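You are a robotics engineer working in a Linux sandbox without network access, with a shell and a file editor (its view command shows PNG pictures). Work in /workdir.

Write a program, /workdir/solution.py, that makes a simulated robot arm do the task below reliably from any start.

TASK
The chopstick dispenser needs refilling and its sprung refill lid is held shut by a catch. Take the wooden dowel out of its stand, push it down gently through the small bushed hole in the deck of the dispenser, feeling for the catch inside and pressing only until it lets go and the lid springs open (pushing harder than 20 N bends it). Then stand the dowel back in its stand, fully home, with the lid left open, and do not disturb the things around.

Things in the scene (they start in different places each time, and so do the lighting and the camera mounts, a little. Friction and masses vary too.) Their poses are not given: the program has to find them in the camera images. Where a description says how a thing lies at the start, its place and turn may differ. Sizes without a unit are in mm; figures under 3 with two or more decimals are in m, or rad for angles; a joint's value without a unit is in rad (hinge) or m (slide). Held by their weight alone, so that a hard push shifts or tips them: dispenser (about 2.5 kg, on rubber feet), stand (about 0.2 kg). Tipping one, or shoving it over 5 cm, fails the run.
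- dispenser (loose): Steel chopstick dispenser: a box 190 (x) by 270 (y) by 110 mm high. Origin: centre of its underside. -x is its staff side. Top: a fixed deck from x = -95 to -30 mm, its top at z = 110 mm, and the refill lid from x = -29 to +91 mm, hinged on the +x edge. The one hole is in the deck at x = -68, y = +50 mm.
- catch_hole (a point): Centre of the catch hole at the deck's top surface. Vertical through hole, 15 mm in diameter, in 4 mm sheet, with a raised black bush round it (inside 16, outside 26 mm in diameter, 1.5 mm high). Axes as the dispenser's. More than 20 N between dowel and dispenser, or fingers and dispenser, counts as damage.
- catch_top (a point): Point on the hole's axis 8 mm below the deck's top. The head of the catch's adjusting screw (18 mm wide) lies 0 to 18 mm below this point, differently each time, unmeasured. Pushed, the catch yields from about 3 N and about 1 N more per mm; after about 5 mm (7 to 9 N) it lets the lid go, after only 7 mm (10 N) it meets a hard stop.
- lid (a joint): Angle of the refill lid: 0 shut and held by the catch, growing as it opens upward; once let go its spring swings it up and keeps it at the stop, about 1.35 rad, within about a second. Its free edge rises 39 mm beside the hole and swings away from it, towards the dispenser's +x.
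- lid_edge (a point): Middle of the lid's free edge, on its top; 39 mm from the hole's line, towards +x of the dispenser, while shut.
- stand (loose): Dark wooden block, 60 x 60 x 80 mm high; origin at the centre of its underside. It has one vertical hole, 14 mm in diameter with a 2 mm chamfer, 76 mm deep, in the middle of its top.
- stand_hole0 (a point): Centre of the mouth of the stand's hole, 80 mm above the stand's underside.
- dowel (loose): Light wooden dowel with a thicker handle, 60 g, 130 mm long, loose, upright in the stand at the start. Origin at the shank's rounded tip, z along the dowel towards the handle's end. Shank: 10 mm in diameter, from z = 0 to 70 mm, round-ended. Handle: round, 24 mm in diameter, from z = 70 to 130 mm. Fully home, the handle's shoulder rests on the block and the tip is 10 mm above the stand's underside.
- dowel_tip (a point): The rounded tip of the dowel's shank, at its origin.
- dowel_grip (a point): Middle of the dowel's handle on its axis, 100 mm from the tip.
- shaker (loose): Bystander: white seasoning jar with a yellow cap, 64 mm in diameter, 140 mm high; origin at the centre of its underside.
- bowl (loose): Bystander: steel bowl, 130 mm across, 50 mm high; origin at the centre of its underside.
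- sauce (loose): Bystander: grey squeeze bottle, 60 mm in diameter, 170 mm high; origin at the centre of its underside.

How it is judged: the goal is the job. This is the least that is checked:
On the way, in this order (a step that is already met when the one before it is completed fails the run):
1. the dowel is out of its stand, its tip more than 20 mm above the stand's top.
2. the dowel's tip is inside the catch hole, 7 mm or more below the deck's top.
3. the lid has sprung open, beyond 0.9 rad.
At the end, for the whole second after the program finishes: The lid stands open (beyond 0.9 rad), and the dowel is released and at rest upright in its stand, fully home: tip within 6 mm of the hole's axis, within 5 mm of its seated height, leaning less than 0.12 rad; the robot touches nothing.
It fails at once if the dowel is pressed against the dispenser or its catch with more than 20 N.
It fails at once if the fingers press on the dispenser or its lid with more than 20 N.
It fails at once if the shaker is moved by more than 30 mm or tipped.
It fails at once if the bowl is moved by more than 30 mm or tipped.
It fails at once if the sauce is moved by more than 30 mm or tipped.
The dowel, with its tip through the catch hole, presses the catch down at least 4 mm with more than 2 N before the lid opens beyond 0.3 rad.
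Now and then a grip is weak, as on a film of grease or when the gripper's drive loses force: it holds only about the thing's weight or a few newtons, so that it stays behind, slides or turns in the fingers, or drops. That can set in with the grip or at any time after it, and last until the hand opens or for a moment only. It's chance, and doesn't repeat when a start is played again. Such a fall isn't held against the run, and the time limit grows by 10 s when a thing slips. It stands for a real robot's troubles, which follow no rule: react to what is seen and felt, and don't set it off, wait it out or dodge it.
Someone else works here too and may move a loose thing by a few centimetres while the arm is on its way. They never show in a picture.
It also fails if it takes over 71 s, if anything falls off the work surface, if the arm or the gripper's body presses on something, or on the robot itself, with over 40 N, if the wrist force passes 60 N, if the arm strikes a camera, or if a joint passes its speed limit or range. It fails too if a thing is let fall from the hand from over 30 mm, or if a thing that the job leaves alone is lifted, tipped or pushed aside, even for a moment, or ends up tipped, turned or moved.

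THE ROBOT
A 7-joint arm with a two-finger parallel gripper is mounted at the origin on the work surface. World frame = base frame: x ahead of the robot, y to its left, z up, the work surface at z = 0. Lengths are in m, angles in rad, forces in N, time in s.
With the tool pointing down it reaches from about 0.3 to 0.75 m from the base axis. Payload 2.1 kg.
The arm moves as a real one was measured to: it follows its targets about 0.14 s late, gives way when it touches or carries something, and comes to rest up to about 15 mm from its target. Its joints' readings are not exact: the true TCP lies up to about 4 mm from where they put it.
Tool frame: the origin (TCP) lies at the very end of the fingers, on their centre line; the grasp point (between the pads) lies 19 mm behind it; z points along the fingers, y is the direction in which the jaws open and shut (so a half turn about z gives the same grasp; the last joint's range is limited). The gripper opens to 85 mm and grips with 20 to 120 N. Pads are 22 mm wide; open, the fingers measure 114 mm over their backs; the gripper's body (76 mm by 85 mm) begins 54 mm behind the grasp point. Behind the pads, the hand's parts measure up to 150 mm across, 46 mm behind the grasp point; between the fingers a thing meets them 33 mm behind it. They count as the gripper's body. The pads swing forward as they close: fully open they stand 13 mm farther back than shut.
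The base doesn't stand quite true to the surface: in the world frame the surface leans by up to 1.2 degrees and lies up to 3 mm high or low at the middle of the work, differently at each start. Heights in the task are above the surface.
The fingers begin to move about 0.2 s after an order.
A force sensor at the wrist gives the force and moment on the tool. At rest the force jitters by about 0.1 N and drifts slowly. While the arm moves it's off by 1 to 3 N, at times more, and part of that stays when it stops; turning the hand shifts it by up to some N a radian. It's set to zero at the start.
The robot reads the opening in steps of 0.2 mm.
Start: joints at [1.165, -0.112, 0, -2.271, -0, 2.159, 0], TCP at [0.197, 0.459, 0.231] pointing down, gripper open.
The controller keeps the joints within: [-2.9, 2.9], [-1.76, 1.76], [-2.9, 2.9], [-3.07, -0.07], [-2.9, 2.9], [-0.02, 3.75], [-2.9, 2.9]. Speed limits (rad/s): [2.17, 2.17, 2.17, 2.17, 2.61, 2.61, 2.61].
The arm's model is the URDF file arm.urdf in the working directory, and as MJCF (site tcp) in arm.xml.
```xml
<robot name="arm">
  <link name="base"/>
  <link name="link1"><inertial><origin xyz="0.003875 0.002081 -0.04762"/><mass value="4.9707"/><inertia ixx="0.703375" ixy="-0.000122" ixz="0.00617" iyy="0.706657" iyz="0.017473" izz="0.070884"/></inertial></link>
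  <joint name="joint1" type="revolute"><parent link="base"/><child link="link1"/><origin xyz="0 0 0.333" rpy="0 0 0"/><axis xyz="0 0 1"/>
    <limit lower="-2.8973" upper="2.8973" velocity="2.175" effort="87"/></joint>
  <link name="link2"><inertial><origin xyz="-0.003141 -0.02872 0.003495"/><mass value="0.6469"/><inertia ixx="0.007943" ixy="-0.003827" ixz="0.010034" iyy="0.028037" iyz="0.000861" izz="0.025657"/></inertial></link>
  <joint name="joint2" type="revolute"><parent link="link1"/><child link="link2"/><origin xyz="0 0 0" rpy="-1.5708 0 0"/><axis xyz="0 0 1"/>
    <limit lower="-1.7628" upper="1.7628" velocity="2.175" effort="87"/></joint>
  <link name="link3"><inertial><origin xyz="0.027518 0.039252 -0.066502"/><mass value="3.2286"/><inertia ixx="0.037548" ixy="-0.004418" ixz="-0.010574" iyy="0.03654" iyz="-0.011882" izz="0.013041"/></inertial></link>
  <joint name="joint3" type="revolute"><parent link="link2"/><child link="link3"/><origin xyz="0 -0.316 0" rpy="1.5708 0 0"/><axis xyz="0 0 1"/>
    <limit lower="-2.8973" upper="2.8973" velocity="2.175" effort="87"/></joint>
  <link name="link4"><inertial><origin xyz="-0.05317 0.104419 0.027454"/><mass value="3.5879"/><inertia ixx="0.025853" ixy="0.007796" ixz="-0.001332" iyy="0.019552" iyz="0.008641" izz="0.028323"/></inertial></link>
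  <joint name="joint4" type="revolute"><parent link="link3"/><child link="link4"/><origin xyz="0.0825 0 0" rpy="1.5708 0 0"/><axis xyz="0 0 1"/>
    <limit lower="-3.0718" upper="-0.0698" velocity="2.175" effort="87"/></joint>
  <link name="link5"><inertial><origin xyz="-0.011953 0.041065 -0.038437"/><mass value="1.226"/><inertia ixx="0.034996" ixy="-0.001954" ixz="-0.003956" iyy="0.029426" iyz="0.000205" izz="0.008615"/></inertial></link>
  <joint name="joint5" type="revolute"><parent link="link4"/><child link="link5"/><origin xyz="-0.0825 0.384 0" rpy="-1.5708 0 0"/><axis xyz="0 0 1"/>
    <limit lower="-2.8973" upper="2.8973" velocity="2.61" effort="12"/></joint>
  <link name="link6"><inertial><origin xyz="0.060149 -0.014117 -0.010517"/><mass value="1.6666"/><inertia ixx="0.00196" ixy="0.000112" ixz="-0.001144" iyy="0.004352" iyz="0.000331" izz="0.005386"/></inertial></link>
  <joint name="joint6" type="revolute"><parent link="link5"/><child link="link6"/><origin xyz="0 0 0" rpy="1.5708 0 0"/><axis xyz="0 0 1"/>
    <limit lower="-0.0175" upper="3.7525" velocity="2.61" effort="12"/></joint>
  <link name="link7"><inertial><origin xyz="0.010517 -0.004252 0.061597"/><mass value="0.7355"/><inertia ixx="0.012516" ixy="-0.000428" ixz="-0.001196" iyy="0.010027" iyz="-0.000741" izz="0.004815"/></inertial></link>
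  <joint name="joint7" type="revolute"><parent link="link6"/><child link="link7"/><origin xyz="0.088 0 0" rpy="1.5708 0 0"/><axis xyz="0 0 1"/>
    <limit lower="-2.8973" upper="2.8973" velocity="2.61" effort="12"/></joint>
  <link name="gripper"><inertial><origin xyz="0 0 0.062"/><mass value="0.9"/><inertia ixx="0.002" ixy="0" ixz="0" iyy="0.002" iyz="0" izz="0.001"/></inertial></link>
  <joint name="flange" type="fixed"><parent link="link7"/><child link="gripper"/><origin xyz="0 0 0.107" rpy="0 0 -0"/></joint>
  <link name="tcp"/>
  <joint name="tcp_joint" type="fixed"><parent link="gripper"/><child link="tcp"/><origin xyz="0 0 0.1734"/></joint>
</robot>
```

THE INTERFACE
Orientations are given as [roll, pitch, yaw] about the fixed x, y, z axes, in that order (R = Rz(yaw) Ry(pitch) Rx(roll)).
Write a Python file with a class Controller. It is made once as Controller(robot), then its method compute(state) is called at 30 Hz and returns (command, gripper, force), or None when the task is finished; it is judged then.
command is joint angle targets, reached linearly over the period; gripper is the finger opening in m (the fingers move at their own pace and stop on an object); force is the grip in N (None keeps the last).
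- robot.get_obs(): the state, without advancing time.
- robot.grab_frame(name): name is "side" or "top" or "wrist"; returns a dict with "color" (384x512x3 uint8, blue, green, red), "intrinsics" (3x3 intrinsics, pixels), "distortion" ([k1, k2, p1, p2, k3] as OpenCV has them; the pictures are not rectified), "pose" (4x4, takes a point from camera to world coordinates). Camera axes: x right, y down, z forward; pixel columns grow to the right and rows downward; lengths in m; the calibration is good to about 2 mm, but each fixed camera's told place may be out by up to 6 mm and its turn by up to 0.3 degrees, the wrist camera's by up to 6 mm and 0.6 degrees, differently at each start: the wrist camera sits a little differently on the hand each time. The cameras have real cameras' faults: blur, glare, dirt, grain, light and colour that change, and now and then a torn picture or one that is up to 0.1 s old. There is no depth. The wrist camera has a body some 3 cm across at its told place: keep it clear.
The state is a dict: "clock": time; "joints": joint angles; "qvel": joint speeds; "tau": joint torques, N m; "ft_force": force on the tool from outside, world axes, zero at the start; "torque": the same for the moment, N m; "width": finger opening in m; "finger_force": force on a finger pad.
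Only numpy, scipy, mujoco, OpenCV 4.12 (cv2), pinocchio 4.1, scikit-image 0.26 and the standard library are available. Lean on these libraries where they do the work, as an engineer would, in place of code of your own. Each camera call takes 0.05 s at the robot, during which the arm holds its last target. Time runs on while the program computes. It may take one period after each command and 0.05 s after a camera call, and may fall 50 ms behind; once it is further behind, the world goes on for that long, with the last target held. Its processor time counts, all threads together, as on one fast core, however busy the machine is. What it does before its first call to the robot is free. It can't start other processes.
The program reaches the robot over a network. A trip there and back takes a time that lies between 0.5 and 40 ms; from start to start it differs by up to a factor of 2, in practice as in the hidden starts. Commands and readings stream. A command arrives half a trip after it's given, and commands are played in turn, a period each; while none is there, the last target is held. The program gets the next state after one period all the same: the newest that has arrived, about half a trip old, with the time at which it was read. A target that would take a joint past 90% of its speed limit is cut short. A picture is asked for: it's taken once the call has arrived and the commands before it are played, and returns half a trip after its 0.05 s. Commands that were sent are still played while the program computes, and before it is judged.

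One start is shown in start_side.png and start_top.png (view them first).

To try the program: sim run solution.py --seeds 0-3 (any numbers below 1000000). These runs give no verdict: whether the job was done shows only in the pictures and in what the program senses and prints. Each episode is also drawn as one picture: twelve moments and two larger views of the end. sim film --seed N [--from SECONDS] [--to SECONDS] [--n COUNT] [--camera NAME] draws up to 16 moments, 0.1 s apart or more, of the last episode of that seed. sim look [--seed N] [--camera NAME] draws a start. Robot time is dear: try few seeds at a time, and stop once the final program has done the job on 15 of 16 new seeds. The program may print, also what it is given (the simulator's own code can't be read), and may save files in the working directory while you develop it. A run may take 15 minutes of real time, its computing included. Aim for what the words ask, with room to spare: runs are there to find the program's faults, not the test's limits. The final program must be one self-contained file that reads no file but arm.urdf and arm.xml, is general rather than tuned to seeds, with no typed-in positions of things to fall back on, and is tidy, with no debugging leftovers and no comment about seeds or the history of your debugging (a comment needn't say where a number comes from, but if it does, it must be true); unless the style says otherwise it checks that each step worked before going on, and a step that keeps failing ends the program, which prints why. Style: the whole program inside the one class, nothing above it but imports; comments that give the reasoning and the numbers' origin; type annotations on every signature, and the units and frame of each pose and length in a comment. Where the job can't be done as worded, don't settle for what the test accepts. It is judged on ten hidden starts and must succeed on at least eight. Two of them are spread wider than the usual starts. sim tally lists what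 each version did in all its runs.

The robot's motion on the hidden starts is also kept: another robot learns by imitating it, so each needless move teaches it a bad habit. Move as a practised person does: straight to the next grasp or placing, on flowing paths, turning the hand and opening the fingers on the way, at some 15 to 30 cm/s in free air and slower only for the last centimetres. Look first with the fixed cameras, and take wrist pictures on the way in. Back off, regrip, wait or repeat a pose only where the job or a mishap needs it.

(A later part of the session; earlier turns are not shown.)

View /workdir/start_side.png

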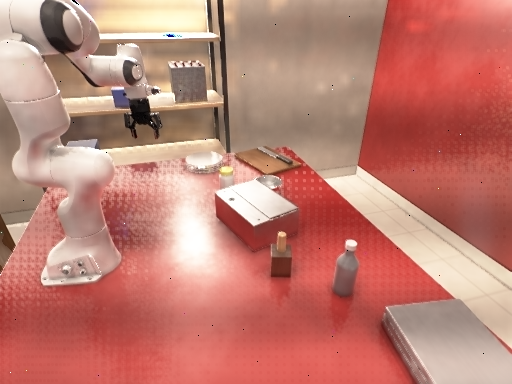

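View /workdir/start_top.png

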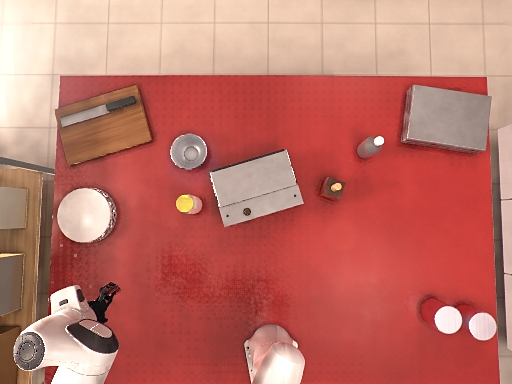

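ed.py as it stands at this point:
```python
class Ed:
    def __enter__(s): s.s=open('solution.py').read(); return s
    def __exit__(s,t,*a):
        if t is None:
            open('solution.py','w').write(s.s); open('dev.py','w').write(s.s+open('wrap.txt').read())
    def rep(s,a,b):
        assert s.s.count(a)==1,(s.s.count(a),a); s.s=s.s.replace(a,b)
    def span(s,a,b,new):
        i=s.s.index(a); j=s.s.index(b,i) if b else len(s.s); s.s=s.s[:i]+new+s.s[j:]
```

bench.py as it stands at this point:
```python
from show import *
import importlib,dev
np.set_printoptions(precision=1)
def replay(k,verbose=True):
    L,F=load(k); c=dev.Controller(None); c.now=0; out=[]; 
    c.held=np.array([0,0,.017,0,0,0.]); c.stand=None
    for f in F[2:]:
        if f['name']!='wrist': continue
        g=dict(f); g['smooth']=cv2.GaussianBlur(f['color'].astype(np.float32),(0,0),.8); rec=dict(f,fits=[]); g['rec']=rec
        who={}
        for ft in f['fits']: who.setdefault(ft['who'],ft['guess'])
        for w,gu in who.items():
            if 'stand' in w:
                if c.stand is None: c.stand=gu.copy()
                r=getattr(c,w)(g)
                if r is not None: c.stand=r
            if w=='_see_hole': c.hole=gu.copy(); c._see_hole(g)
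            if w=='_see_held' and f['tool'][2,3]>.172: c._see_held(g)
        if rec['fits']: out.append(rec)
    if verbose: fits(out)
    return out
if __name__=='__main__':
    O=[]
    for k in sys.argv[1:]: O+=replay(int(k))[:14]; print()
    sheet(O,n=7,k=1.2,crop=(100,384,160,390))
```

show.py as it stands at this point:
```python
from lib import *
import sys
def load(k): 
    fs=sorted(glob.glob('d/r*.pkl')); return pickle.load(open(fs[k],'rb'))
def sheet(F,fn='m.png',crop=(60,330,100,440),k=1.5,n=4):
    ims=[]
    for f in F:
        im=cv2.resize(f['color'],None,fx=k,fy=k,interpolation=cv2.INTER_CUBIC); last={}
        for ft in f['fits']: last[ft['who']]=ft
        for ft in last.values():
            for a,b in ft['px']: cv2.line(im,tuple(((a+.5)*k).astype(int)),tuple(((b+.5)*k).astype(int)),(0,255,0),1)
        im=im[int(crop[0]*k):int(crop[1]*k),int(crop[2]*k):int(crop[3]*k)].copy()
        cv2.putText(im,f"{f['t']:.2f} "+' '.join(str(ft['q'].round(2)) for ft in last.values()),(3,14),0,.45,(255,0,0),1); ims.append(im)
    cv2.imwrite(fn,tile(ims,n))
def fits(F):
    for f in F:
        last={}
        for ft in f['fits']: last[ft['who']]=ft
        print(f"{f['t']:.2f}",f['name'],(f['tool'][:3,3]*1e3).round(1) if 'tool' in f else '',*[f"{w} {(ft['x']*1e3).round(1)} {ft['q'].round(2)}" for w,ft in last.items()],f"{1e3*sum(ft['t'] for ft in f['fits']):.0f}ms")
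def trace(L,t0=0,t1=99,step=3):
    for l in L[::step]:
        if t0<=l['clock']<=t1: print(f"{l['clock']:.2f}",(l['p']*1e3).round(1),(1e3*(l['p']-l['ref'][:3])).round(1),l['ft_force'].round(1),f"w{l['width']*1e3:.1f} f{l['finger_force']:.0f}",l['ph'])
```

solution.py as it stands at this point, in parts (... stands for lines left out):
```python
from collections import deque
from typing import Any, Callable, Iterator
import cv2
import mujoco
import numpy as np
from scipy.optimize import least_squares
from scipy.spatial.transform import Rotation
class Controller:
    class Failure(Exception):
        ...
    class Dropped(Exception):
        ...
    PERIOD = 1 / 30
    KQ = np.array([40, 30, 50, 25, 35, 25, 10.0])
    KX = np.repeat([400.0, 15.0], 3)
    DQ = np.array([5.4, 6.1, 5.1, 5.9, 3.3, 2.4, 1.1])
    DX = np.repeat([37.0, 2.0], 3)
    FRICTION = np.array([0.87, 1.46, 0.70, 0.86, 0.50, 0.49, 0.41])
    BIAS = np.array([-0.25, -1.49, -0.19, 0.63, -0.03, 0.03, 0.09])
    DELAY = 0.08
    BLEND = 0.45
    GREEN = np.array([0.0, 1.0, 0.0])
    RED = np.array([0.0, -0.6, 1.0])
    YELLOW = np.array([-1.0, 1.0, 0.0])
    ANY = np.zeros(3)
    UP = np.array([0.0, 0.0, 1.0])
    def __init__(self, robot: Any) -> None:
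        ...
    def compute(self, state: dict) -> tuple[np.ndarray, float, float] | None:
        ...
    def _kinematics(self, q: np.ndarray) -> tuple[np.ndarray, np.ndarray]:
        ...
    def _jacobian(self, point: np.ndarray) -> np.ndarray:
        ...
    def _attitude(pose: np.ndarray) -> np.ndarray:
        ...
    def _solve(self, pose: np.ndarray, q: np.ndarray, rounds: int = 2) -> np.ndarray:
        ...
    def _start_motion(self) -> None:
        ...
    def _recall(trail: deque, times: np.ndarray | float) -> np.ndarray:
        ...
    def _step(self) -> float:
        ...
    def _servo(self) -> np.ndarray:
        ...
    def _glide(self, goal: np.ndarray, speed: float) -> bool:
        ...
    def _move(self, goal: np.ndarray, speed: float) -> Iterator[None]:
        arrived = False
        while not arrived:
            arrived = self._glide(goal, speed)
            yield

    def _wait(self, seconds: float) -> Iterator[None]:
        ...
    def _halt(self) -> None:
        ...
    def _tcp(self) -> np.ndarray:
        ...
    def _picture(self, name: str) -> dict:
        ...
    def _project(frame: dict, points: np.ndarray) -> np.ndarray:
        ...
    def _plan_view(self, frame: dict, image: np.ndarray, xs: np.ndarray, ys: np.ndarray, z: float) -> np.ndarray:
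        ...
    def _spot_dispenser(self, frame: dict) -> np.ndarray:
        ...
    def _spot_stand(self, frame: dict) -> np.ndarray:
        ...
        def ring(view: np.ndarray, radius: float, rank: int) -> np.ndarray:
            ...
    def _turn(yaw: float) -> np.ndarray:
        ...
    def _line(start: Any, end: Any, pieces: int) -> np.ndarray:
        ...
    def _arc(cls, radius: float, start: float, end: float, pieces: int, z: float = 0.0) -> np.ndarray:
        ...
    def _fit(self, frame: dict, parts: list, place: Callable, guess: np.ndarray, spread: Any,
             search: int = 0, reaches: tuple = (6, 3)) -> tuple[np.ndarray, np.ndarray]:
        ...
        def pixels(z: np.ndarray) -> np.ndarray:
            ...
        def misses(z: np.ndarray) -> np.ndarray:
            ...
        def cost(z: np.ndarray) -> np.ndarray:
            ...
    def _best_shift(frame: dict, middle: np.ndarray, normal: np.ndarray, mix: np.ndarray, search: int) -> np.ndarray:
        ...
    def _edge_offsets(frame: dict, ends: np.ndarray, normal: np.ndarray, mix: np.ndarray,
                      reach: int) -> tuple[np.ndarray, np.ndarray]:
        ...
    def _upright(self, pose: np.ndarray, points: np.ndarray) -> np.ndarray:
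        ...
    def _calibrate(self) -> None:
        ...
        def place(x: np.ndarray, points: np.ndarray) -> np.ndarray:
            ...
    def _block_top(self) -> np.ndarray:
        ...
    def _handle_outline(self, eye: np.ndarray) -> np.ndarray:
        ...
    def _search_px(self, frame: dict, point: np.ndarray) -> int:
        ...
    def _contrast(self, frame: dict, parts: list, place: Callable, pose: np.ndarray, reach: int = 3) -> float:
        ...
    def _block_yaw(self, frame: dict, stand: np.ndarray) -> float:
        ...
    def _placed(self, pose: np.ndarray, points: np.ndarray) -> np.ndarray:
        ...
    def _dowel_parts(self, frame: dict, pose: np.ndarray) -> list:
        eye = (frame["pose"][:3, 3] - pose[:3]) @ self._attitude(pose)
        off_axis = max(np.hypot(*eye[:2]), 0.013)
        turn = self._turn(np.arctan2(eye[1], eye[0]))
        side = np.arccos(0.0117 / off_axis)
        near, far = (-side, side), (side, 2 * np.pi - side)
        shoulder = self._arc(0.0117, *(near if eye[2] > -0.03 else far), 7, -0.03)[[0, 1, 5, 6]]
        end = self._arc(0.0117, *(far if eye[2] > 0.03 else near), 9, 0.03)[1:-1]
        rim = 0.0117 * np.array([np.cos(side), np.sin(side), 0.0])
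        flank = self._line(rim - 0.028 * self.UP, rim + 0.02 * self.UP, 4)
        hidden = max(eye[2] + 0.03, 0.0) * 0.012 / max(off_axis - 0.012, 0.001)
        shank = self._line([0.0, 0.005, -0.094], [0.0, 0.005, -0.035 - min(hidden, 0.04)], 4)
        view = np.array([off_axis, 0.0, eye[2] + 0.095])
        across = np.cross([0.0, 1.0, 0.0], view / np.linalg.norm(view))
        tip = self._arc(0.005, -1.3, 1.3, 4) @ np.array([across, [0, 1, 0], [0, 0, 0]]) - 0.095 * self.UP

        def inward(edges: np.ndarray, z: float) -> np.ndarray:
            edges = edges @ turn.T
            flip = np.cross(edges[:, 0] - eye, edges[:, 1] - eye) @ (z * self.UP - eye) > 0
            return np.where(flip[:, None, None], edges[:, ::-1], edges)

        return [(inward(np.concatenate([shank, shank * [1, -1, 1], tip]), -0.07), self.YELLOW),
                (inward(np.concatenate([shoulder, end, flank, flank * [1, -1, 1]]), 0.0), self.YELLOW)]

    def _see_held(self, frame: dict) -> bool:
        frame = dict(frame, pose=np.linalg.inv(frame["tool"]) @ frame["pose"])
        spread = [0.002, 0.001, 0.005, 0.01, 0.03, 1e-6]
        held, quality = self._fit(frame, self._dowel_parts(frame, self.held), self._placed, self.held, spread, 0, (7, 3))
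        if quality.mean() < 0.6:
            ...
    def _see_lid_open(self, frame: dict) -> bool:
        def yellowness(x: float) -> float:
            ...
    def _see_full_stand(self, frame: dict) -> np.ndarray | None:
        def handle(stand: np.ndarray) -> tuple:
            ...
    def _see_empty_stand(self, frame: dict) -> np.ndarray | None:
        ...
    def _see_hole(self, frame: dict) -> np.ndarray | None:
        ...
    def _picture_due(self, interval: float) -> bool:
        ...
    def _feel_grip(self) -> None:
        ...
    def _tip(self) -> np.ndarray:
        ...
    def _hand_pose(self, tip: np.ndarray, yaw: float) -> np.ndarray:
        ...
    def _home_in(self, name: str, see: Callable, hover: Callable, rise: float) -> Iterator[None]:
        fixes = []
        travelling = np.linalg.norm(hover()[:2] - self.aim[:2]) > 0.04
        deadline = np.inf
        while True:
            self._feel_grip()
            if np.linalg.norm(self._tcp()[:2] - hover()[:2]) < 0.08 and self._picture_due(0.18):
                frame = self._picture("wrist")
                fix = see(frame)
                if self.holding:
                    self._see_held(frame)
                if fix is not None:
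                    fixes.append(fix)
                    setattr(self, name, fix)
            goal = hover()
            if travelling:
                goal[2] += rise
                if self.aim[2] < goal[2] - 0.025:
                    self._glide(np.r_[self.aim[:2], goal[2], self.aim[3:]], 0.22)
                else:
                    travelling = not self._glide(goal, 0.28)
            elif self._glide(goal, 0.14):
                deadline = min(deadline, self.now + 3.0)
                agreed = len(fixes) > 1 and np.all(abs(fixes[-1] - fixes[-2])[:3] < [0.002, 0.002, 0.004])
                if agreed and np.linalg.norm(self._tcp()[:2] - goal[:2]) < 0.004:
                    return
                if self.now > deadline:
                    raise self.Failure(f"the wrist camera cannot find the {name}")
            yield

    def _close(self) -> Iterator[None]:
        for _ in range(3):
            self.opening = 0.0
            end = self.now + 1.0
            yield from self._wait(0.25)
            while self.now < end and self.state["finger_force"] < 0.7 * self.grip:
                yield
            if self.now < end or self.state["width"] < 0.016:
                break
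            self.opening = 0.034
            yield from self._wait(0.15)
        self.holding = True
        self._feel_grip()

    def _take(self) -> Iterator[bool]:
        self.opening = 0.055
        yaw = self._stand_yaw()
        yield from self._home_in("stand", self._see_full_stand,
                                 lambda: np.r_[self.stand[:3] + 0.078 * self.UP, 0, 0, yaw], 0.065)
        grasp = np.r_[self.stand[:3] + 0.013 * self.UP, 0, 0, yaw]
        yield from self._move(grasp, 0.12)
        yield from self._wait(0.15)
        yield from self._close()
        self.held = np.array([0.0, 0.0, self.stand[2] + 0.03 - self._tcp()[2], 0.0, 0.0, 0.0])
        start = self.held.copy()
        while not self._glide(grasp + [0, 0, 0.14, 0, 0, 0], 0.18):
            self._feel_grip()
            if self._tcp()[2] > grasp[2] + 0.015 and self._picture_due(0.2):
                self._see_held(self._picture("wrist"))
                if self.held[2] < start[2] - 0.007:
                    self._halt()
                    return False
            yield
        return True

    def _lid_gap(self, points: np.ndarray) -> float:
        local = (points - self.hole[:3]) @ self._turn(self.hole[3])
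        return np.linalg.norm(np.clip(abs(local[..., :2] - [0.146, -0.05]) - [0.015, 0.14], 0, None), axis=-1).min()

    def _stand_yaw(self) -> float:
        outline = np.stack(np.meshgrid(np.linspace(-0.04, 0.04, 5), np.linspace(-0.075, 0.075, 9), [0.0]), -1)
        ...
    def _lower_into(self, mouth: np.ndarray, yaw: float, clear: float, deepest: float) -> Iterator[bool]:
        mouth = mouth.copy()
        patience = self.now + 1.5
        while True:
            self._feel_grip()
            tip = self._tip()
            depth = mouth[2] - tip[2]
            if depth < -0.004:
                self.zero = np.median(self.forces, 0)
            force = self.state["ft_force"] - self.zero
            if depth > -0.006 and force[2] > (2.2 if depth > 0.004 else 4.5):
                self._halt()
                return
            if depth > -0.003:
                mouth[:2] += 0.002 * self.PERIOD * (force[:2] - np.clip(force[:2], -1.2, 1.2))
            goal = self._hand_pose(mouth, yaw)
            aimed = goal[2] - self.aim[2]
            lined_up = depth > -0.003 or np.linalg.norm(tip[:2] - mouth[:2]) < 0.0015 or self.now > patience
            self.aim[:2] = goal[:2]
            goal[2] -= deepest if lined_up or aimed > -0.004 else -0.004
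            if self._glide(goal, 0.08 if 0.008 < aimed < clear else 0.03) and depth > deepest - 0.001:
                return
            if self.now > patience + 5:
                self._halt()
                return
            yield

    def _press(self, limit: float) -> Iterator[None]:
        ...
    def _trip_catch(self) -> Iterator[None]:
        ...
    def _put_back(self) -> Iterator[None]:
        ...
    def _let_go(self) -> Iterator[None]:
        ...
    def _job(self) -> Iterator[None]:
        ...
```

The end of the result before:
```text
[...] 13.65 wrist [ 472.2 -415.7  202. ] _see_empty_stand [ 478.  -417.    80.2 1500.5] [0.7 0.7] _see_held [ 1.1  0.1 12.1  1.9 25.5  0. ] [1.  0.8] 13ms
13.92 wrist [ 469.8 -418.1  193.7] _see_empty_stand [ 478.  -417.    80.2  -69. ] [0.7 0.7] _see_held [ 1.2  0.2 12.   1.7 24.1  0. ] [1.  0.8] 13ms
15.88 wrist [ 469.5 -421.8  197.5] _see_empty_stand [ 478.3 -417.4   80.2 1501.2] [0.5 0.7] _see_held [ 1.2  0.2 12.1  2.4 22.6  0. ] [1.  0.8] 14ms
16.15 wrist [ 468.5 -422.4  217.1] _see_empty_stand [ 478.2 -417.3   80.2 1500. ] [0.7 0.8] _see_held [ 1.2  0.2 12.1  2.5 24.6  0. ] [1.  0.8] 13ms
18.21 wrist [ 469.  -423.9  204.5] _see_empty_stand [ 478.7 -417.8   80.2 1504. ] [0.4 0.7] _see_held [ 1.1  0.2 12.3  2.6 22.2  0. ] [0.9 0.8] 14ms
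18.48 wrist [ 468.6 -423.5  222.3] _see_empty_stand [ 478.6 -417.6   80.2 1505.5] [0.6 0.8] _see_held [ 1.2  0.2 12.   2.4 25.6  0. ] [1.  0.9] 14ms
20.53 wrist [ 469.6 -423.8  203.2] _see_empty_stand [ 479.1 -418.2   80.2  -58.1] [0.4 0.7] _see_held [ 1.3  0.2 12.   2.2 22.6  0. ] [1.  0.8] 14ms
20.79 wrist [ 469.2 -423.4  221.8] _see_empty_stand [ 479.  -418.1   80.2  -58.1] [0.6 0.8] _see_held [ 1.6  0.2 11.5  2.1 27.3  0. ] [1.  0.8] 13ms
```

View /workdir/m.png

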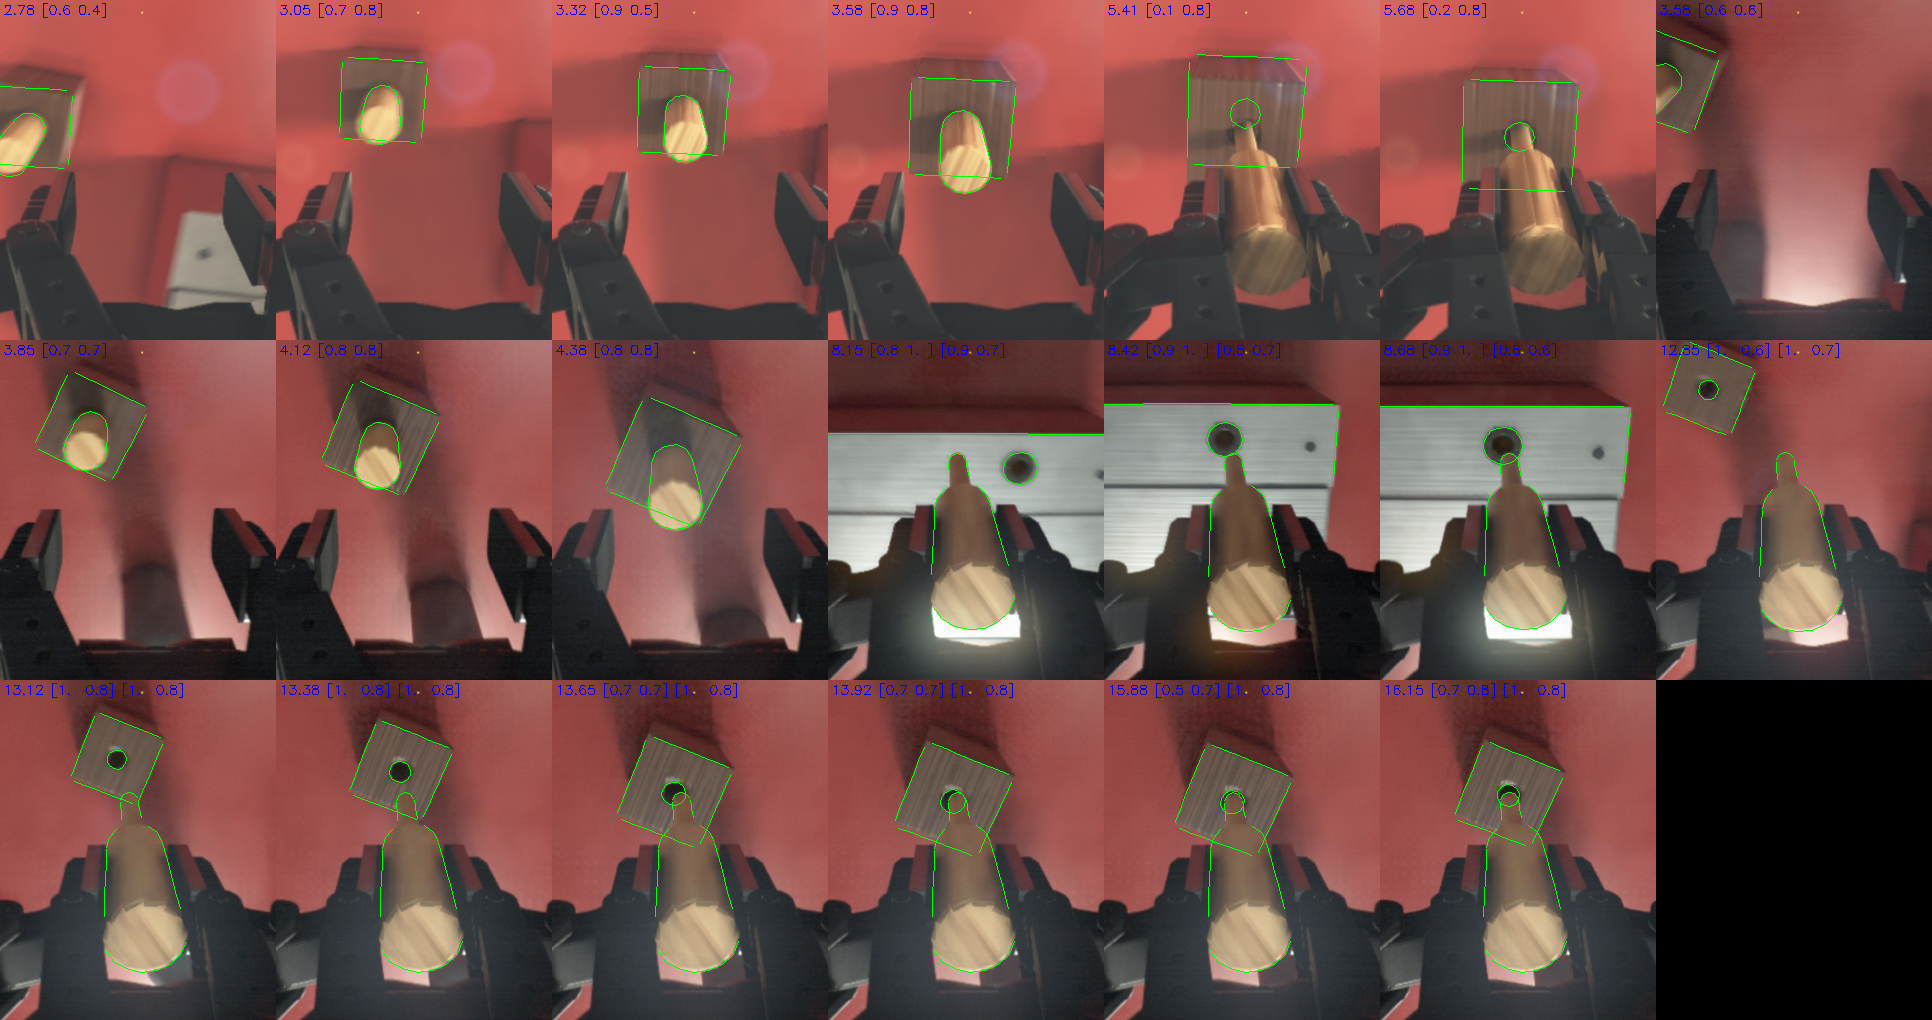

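```bash
cd /workdir; python - <<'E'
from ed import *
with Ed() as e:
    e.rep('''        return [(inward(np.concatenate([shank, shank * [1, -1, 1], tip]), -0.07), self.YELLOW),
                (inward(np.concatenate([shoulder, end, flank, flank * [1, -1, 1]]), 0.0), self.YELLOW)]
''','''        parts = [(inward(np.concatenate([shank, shank * [1, -1, 1], tip]), -0.07), self.YELLOW),
                 (inward(np.concatenate([shoulder, end, flank, flank * [1, -1, 1]]), 0.0), self.YELLOW)]
        if eye[2] > 0.03:
            parts.append((self._arc(0.0117, *near, 7, 0.03) @ turn.T, self.ANY))
        return parts
''')
    e.rep("        mouth = mouth.copy()\n","        mouth = mouth.copy()\n        self.zero = np.median(self.forces, 0)\n")
    e.span("        start = self.held.copy()","    def _lid_gap(",'''        yield from self._move(grasp + [0, 0, 0.15, 0, 0, 0], 0.2)
        while self._tcp()[2] < grasp[2] + 0.085:
            yield
        self._feel_grip()
        expected = self.held[2]
        self._see_held(self._picture("wrist"))
        return self.held[2] > expected - 0.009

''')
    e.rep("            arrived = self._glide(goal, speed)\n","            self._feel_grip()\n            arrived = self._glide(goal, speed)\n")
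E
python bench.py -2 -1 | grep held | cut -c 30- | sed 's/.*_see_held//' | head -8
cat dev.py - > dev2.py <<'E'
    def _lower_into(s, mouth, *a):
        if not hasattr(s,'missed'):
            s.missed=1; mouth=mouth+s._turn(s.hole[3])@[0,-.025,0]
            yield from s._move(s._hand_pose(mouth+[0,0,.016],s.hole[3]),.1); yield from s._wait(.4)
            yield from super()._lower_into(mouth,*a); yield from s._wait(.2)
            print('touch: tip - deck',(s._tip()[2]-s.hole[2])*1e3, s.state['ft_force']-s.zero)
        else: yield from super()._lower_into(mouth,*a)
E
sim run dev2.py --seeds 2-4;  python -c "
from show import *
for k in (-3,-2,-1):
  L,F=load(k); fits(F); print()
sheet([f for k in (-3,-2,-1) for f in load(k)[1][4:]],n=9,k=.9,crop=(120,384,150,400))"
```

View /workdir/m.png

```text
 [ 3.5  0.6  8.9 -1.9 34.4  0. ] [0.9 0.5 0.7] 22ms
 [ 3.8  0.5  8.4 -1.9 39.3  0. ] [0.8 0.6 0.9] 18ms
 [ 4.8  0.5  6.2 -1.8 46.   0. ] [0.8 0.5 0.7] 20ms
 [ 3.5  0.3  8.7 -0.2 43.5  0. ] [1.  0.7 0.9] 18ms
 [ 3.   0.4  9.5 -1.4 44.4  0. ] [1.  0.8 1. ] 16ms
 [ 3.1  0.5  9.4 -1.3 43.3  0. ] [1.  0.8 1. ] 17ms
 [ 3.1  0.5  9.4 -0.9 41.8  0. ] [1.  0.8 1. ] 17ms
 [ 3.2  0.5  9.3 -1.2 39.7  0. ] [1.  0.8 1. ] 16ms
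seed 2: ran (19.17 s, 0.15 s of it while the program computed)
  peaks (forces smoothed over 0.04 s; joint_speed as a share of its limit): {'wrist_N': 7.59, 'joint_speed': 0.41}
  printed:
    touch: tip - deck -1.1398449566386026 [-0.1054612   0.46793155  1.67557343]
    lid 9.38 -0.003 False
    lid 9.68 -0.002 False
    lid 12.45 0.148 True
    d/r1799214998956167788.pkl
seed 3: ran (21.93 s, 0.17 s of it while the program computed)
  peaks (forces smoothed over 0.04 s; joint_speed as a share of its limit): {'wrist_N': 7.1, 'joint_speed': 0.4}; upsets: ['dispenser was moved 25 mm at 2.1 s']
  printed:
    touch: tip - deck -0.4092593811253348 [0.00970878 0.60536925 1.71298571]
    lid 11.23 0.001 False
    lid 11.49 -0.0 False
    lid 14.48 0.224 True
    d/r1799215004366366336.pkl
seed 4: ran (20.01 s, 0.16 s of it while the program computed)
  peaks (forces smoothed over 0.04 s; joint_speed as a share of its limit): {'wrist_N': 6.78, 'joint_speed': 0.33}
  printed:
    touch: tip - deck -0.8396026628370579 [-0.19296092  0.02962184  2.15440886]
    lid 9.53 0.005 False
    lid 9.83 0.002 False
    lid 12.95 0.188 True
    d/r1799215001282389099.pkl
seed 2 drawn, picture: /workdir/pics/film_23_2.png
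seed 3 drawn, picture: /workdir/pics/film_23_3.png
seed 4 drawn, picture: /workdir/pics/film_23_4.png
3 run
0.06 top  0ms
0.12 wrist [182.3 394.1 374.1] _calibrate [-0.8 -3.6 -1.2  1.8 -3.1 -3.6] [1.] 10ms
2.77 wrist [ 364.3 -126.8  223.9] _see_full_stand [ 371.8 -204.3   82.  1340.6] [0.73 0.33] 8ms
3.03 wrist [ 381.7 -186.4  222.3] _see_full_stand [ 372.2 -206.9   77.7 1243.4] [0.59 0.62] 11ms
3.30 wrist [ 382.8 -198.4  200.3] _see_full_stand [ 372.9 -207.7   75.4 1208.7] [1.  0.5] 8ms
3.57 wrist [ 373.6 -204.1  162.8] _see_full_stand [ 373.8 -207.8   73.1 1213.8] [0.95 0.75] 6ms
5.53 wrist [ 373.2 -207.7  188.3] _see_held [ 0.5  0.4 14.2  5.3 13.7  0. ] [1.   0.79 0.43] 4ms
6.76 wrist [494.2   5.2 268.4] _see_hole [ 521.4   66.5  111.2 -289. ] [0.95 1.  ] _see_held [ 1.7  0.8 12.4  1.7 19.   0. ] [1.   0.68 0.43] 18ms
7.03 wrist [522.3  56.5 270.9] _see_hole [ 522.6   66.   106.2 -287.7] [1. 1.] _see_held [ 0.8  0.4 12.9  6.4 10.2  0. ] [1.   0.26 0.57] 15ms
7.28 wrist [520.1  63.2 251.9] _see_hole [ 522.6   66.2  105.9 -287.9] [1. 1.] _see_held [ 0.1  0.2 14.3  6.7  8.7  0. ] [1.   0.42 0.57] 14ms
9.48 wrist [516.5  41.  192.9] 0ms
9.78 wrist [516.9  41.1 226. ] 0ms
10.05 wrist [516.1  41.5 231. ] _see_hole [ 522.7   66.5  106.3 -288.6] [1. 1.] _see_held [ 0.5  0.3 13.2  6.7  8.8  0. ] [1.   0.53 0.57] 19ms
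10.32 wrist [520.1  58.1 217.1] _see_hole [ 522.5   66.2  107.  -288.6] [0.8 1. ] _see_held [ 0.7  0.3 12.8  6.4 11.4  0. ] [1.   0.47 0.43] 18ms
12.55 wrist [523.3  65.  184.1] 0ms
13.85 wrist [ 411.3 -143.1  259.4] _see_empty_stand [ 373.  -209.7   73.1 1210.9] [0.42 0.96] _see_held [ 0.9  0.5 13.5  3.5 15.6  0. ] [1.   0.68 0.57] 20ms
14.11 wrist [ 381.  -198.3  263.9] _see_empty_stand [ 373.8 -207.3   73.1 1220.7] [0.83 1.  ] _see_held [ 0.9  0.5 13.6  3.  15.9  0. ] [1.   0.79 0.57] 11ms
14.38 wrist [ 373.  -209.1  243.2] _see_empty_stand [ 373.8 -207.4   73.1 1212.6] [0.75 0.92] _see_held [ 0.6  0.5 14.   4.  13.5  0. ] [1.   0.79 0.71] 9ms
17.87 wrist [ 373.6 -208.2  162.3] _see_full_stand [ 374.4 -208.4   73.4 1197.3] [0.95 0.71] 7ms

0.06 top  0ms
0.12 wrist [182.3 394.1 374.1] _calibrate [-0.6  2.3 -3.1 -1.2  1.7  3.4] [0.97] 15ms
2.98 wrist [ 505.1 -130.5  223.8] _see_full_stand [ 542.2 -199.3   82.8 1409.8] [0.5  0.54] 7ms
3.24 wrist [ 533.  -184.1  218.2] _see_full_stand [ 541.1 -198.5   81.1 1307.9] [0.91 0.83] 4ms
3.51 wrist [ 536.1 -193.   184.6] _see_full_stand [ 540.4 -198.8   82.2 1301.5] [1.   0.79] 6ms
5.67 wrist [ 540.1 -198.4  197.7] _see_held [-0.   0.3 13.3 -3.9 10.3 -0. ] [1.   0.84 0.71] 8ms
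7.10 wrist [522.3 100.8 271.3] _see_hole [ 519.4  168.9  115.1 -288.4] [0.75 1.  ] _see_held [ 0.5  0.6 12.6 -7.5 10.9 -0. ] [1.   0.74 0.71] 19ms
7.37 wrist [519.2 159.7 274.5] _see_hole [ 520.4  169.2  112.1 -288.1] [1. 1.] _see_held [ 0.4  0.6 12.7 -8.3  9.8  0. ] [1.   0.68 0.71] 12ms
7.63 wrist [519.8 166.  255.2] _see_hole [ 520.4  169.3  111.3 -287.6] [0.9 1. ] _see_held [ 0.7  0.6 11.8 -8.2 14.   0. ] [1.   0.74 0.57] 13ms
9.62 wrist [514.6 145.  200.8] 0ms
9.92 wrist [515.1 145.2 233.1] 0ms
10.18 wrist [514.7 145.5 239. ] _see_hole [ 520.3  169.4  110.8 -287.7] [1. 1.] _see_held [ 0.5  0.6  8.4 -6.  10.2  0. ] [1.   0.84 0.86] 18ms
10.45 wrist [517.1 161.4 224.7] _see_hole [ 520.1  169.1  112.  -287.8] [0.8 1. ] _see_held [ 0.7  0.6  8.1 -5.  12.7  0. ] [1.   0.89 0.71] 13ms
13.05 wrist [521.5 168.7 184.9] 0ms
14.61 wrist [ 536.1 -122.6  276.4] _see_empty_stand [ 541.1 -200.9   82.2 1314.6] [0.67 0.96] _see_held [ 0.2  0.5  9.3 -5.1 11.1  0. ] [1.   0.74 0.86] 10ms
14.88 wrist [ 541.2 -184.9  277.6] _see_empty_stand [ 541.2 -198.8   82.2 1304. ] [0.83 0.88] _see_held [ 0.3  0.4  9.3 -3.8 10.8  0. ] [1.   0.84 1.  ] 18ms
15.14 wrist [ 542.1 -199.3  255.3] _see_empty_stand [ 540.9 -199.    82.2 1315.2] [1.   0.96] _see_held [ 0.4  0.5  8.9 -4.1 12.2  0. ] [1.   0.89 0.86] 16ms
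18.71 wrist [ 541.4 -199.3  171.4] _see_full_stand [ 540.5 -198.9   84.7 1312.7] [0.86 0.5 ] 9ms

0.06 top  0ms
0.12 wrist [182.3 394.1 374.1] _calibrate [-0.8 -0.2  3.3  0.2  2.3  1.6] [1.] 13ms
3.62 wrist [ 443.1 -346.1  223.9] _see_full_stand [ 458.  -417.5   81.8 1400.3] [0.55 0.5 ] 13ms
3.88 wrist [ 460.  -403.2  218.2] _see_full_stand [ 456.1 -419.8   77.3 1361.4] [0.77 0.29] 11ms
4.14 wrist [ 458.5 -413.2  185.6] _see_full_stand [ 458.7 -420.    69.6 1303.2] [0.91 0.46] 9ms
4.41 wrist [ 456.8 -416.6  155.2] _see_full_stand [ 459.  -419.9   68.4 1146.1] [0.77 0.17] 9ms
4.67 wrist [ 457.5 -419.   146.9] _see_full_stand [ 458.9 -419.9   69.  1304.4] [0.82 0.62] 8ms
6.63 wrist [ 458.4 -419.8  184.5] _see_held [ 0.8  0.5 14.9 -0.7 -8.1  0. ] [1.   0.89 0.71] 10ms
8.50 wrist [437.4   1.2 268.3] _see_hole [421.5  96.2 109.2  57.9] [0.8 1. ] _see_held [  1.    0.4  14.8   0.3 -11.5   0. ] [1.   0.74 0.57] 17ms
8.77 wrist [430.   68.9 269.2] _see_hole [421.5  97.  108.2  58.3] [0.75 1.  ] _see_held [  0.9   0.5  15.1  -0.7 -12.6   0. ] [1.   0.84 0.86] 16ms
9.03 wrist [418.6  94.3 247.5] _see_hole [422.2  96.9 103.3  57.8] [0.95 1.  ] _see_held [  0.7   0.5  15.2  -1.8 -11.5   0. ] [1.   0.79 0.86] 16ms
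9.29 wrist [418.4  93.7 211.7] _see_hole [422.2  96.9 103.2  57.7] [0.9 1. ] _see_held [ 1.5  0.5 13.4 -1.7 -2.8  0. ] [0.92 0.84 0.71] 14ms
11.32 wrist [422.3  71.7 193.8] 0ms
11.59 wrist [422.6  71.7 224.4] 0ms
11.85 wrist [421.7  72.  228.5] _see_hole [422.2  97.  103.1  57.4] [1. 1.] _see_held [  1.5   0.5   9.9  -3.1 -10.6   0. ] [1.   0.89 0.86] 14ms
12.12 wrist [420.   87.7 216.3] _see_hole [422.   96.7 104.2  58. ] [0.85 1.  ] _see_held [ 1.5  0.5  9.9 -2.7 -8.8  0. ] [1.   0.89 0.71] 14ms
14.58 wrist [420.4  96.3 176.9] 0ms
16.68 wrist [ 452.7 -351.3  262.4] _see_empty_stand [ 461.1 -419.3   69.  1296.4] [0.67 0.67] _see_held [  1.    0.4  10.9  -2.9 -11.5   0. ] [1.   0.84 0.71] 13ms
16.94 wrist [ 457.3 -410.   260.2] _see_empty_stand [ 460.4 -420.    69.  1305.2] [0.83 0.75] _see_held [  0.7   0.4  11.4  -3.  -10.9   0. ] [1.   0.95 0.71] 12ms
17.21 wrist [ 456.9 -417.1  227.6] _see_empty_stand [ 460.4 -420.2   69.  1307. ] [0.83 0.79] _see_held [  0.9   0.5  10.9  -3.2 -10.4   0. ] [1.   0.95 0.71] 8ms
20.63 wrist [ 458.4 -420.2  158.3] _see_full_stand [ 459.9 -420.4   66.7 1130.9] [0.82 0.17] 9ms
```

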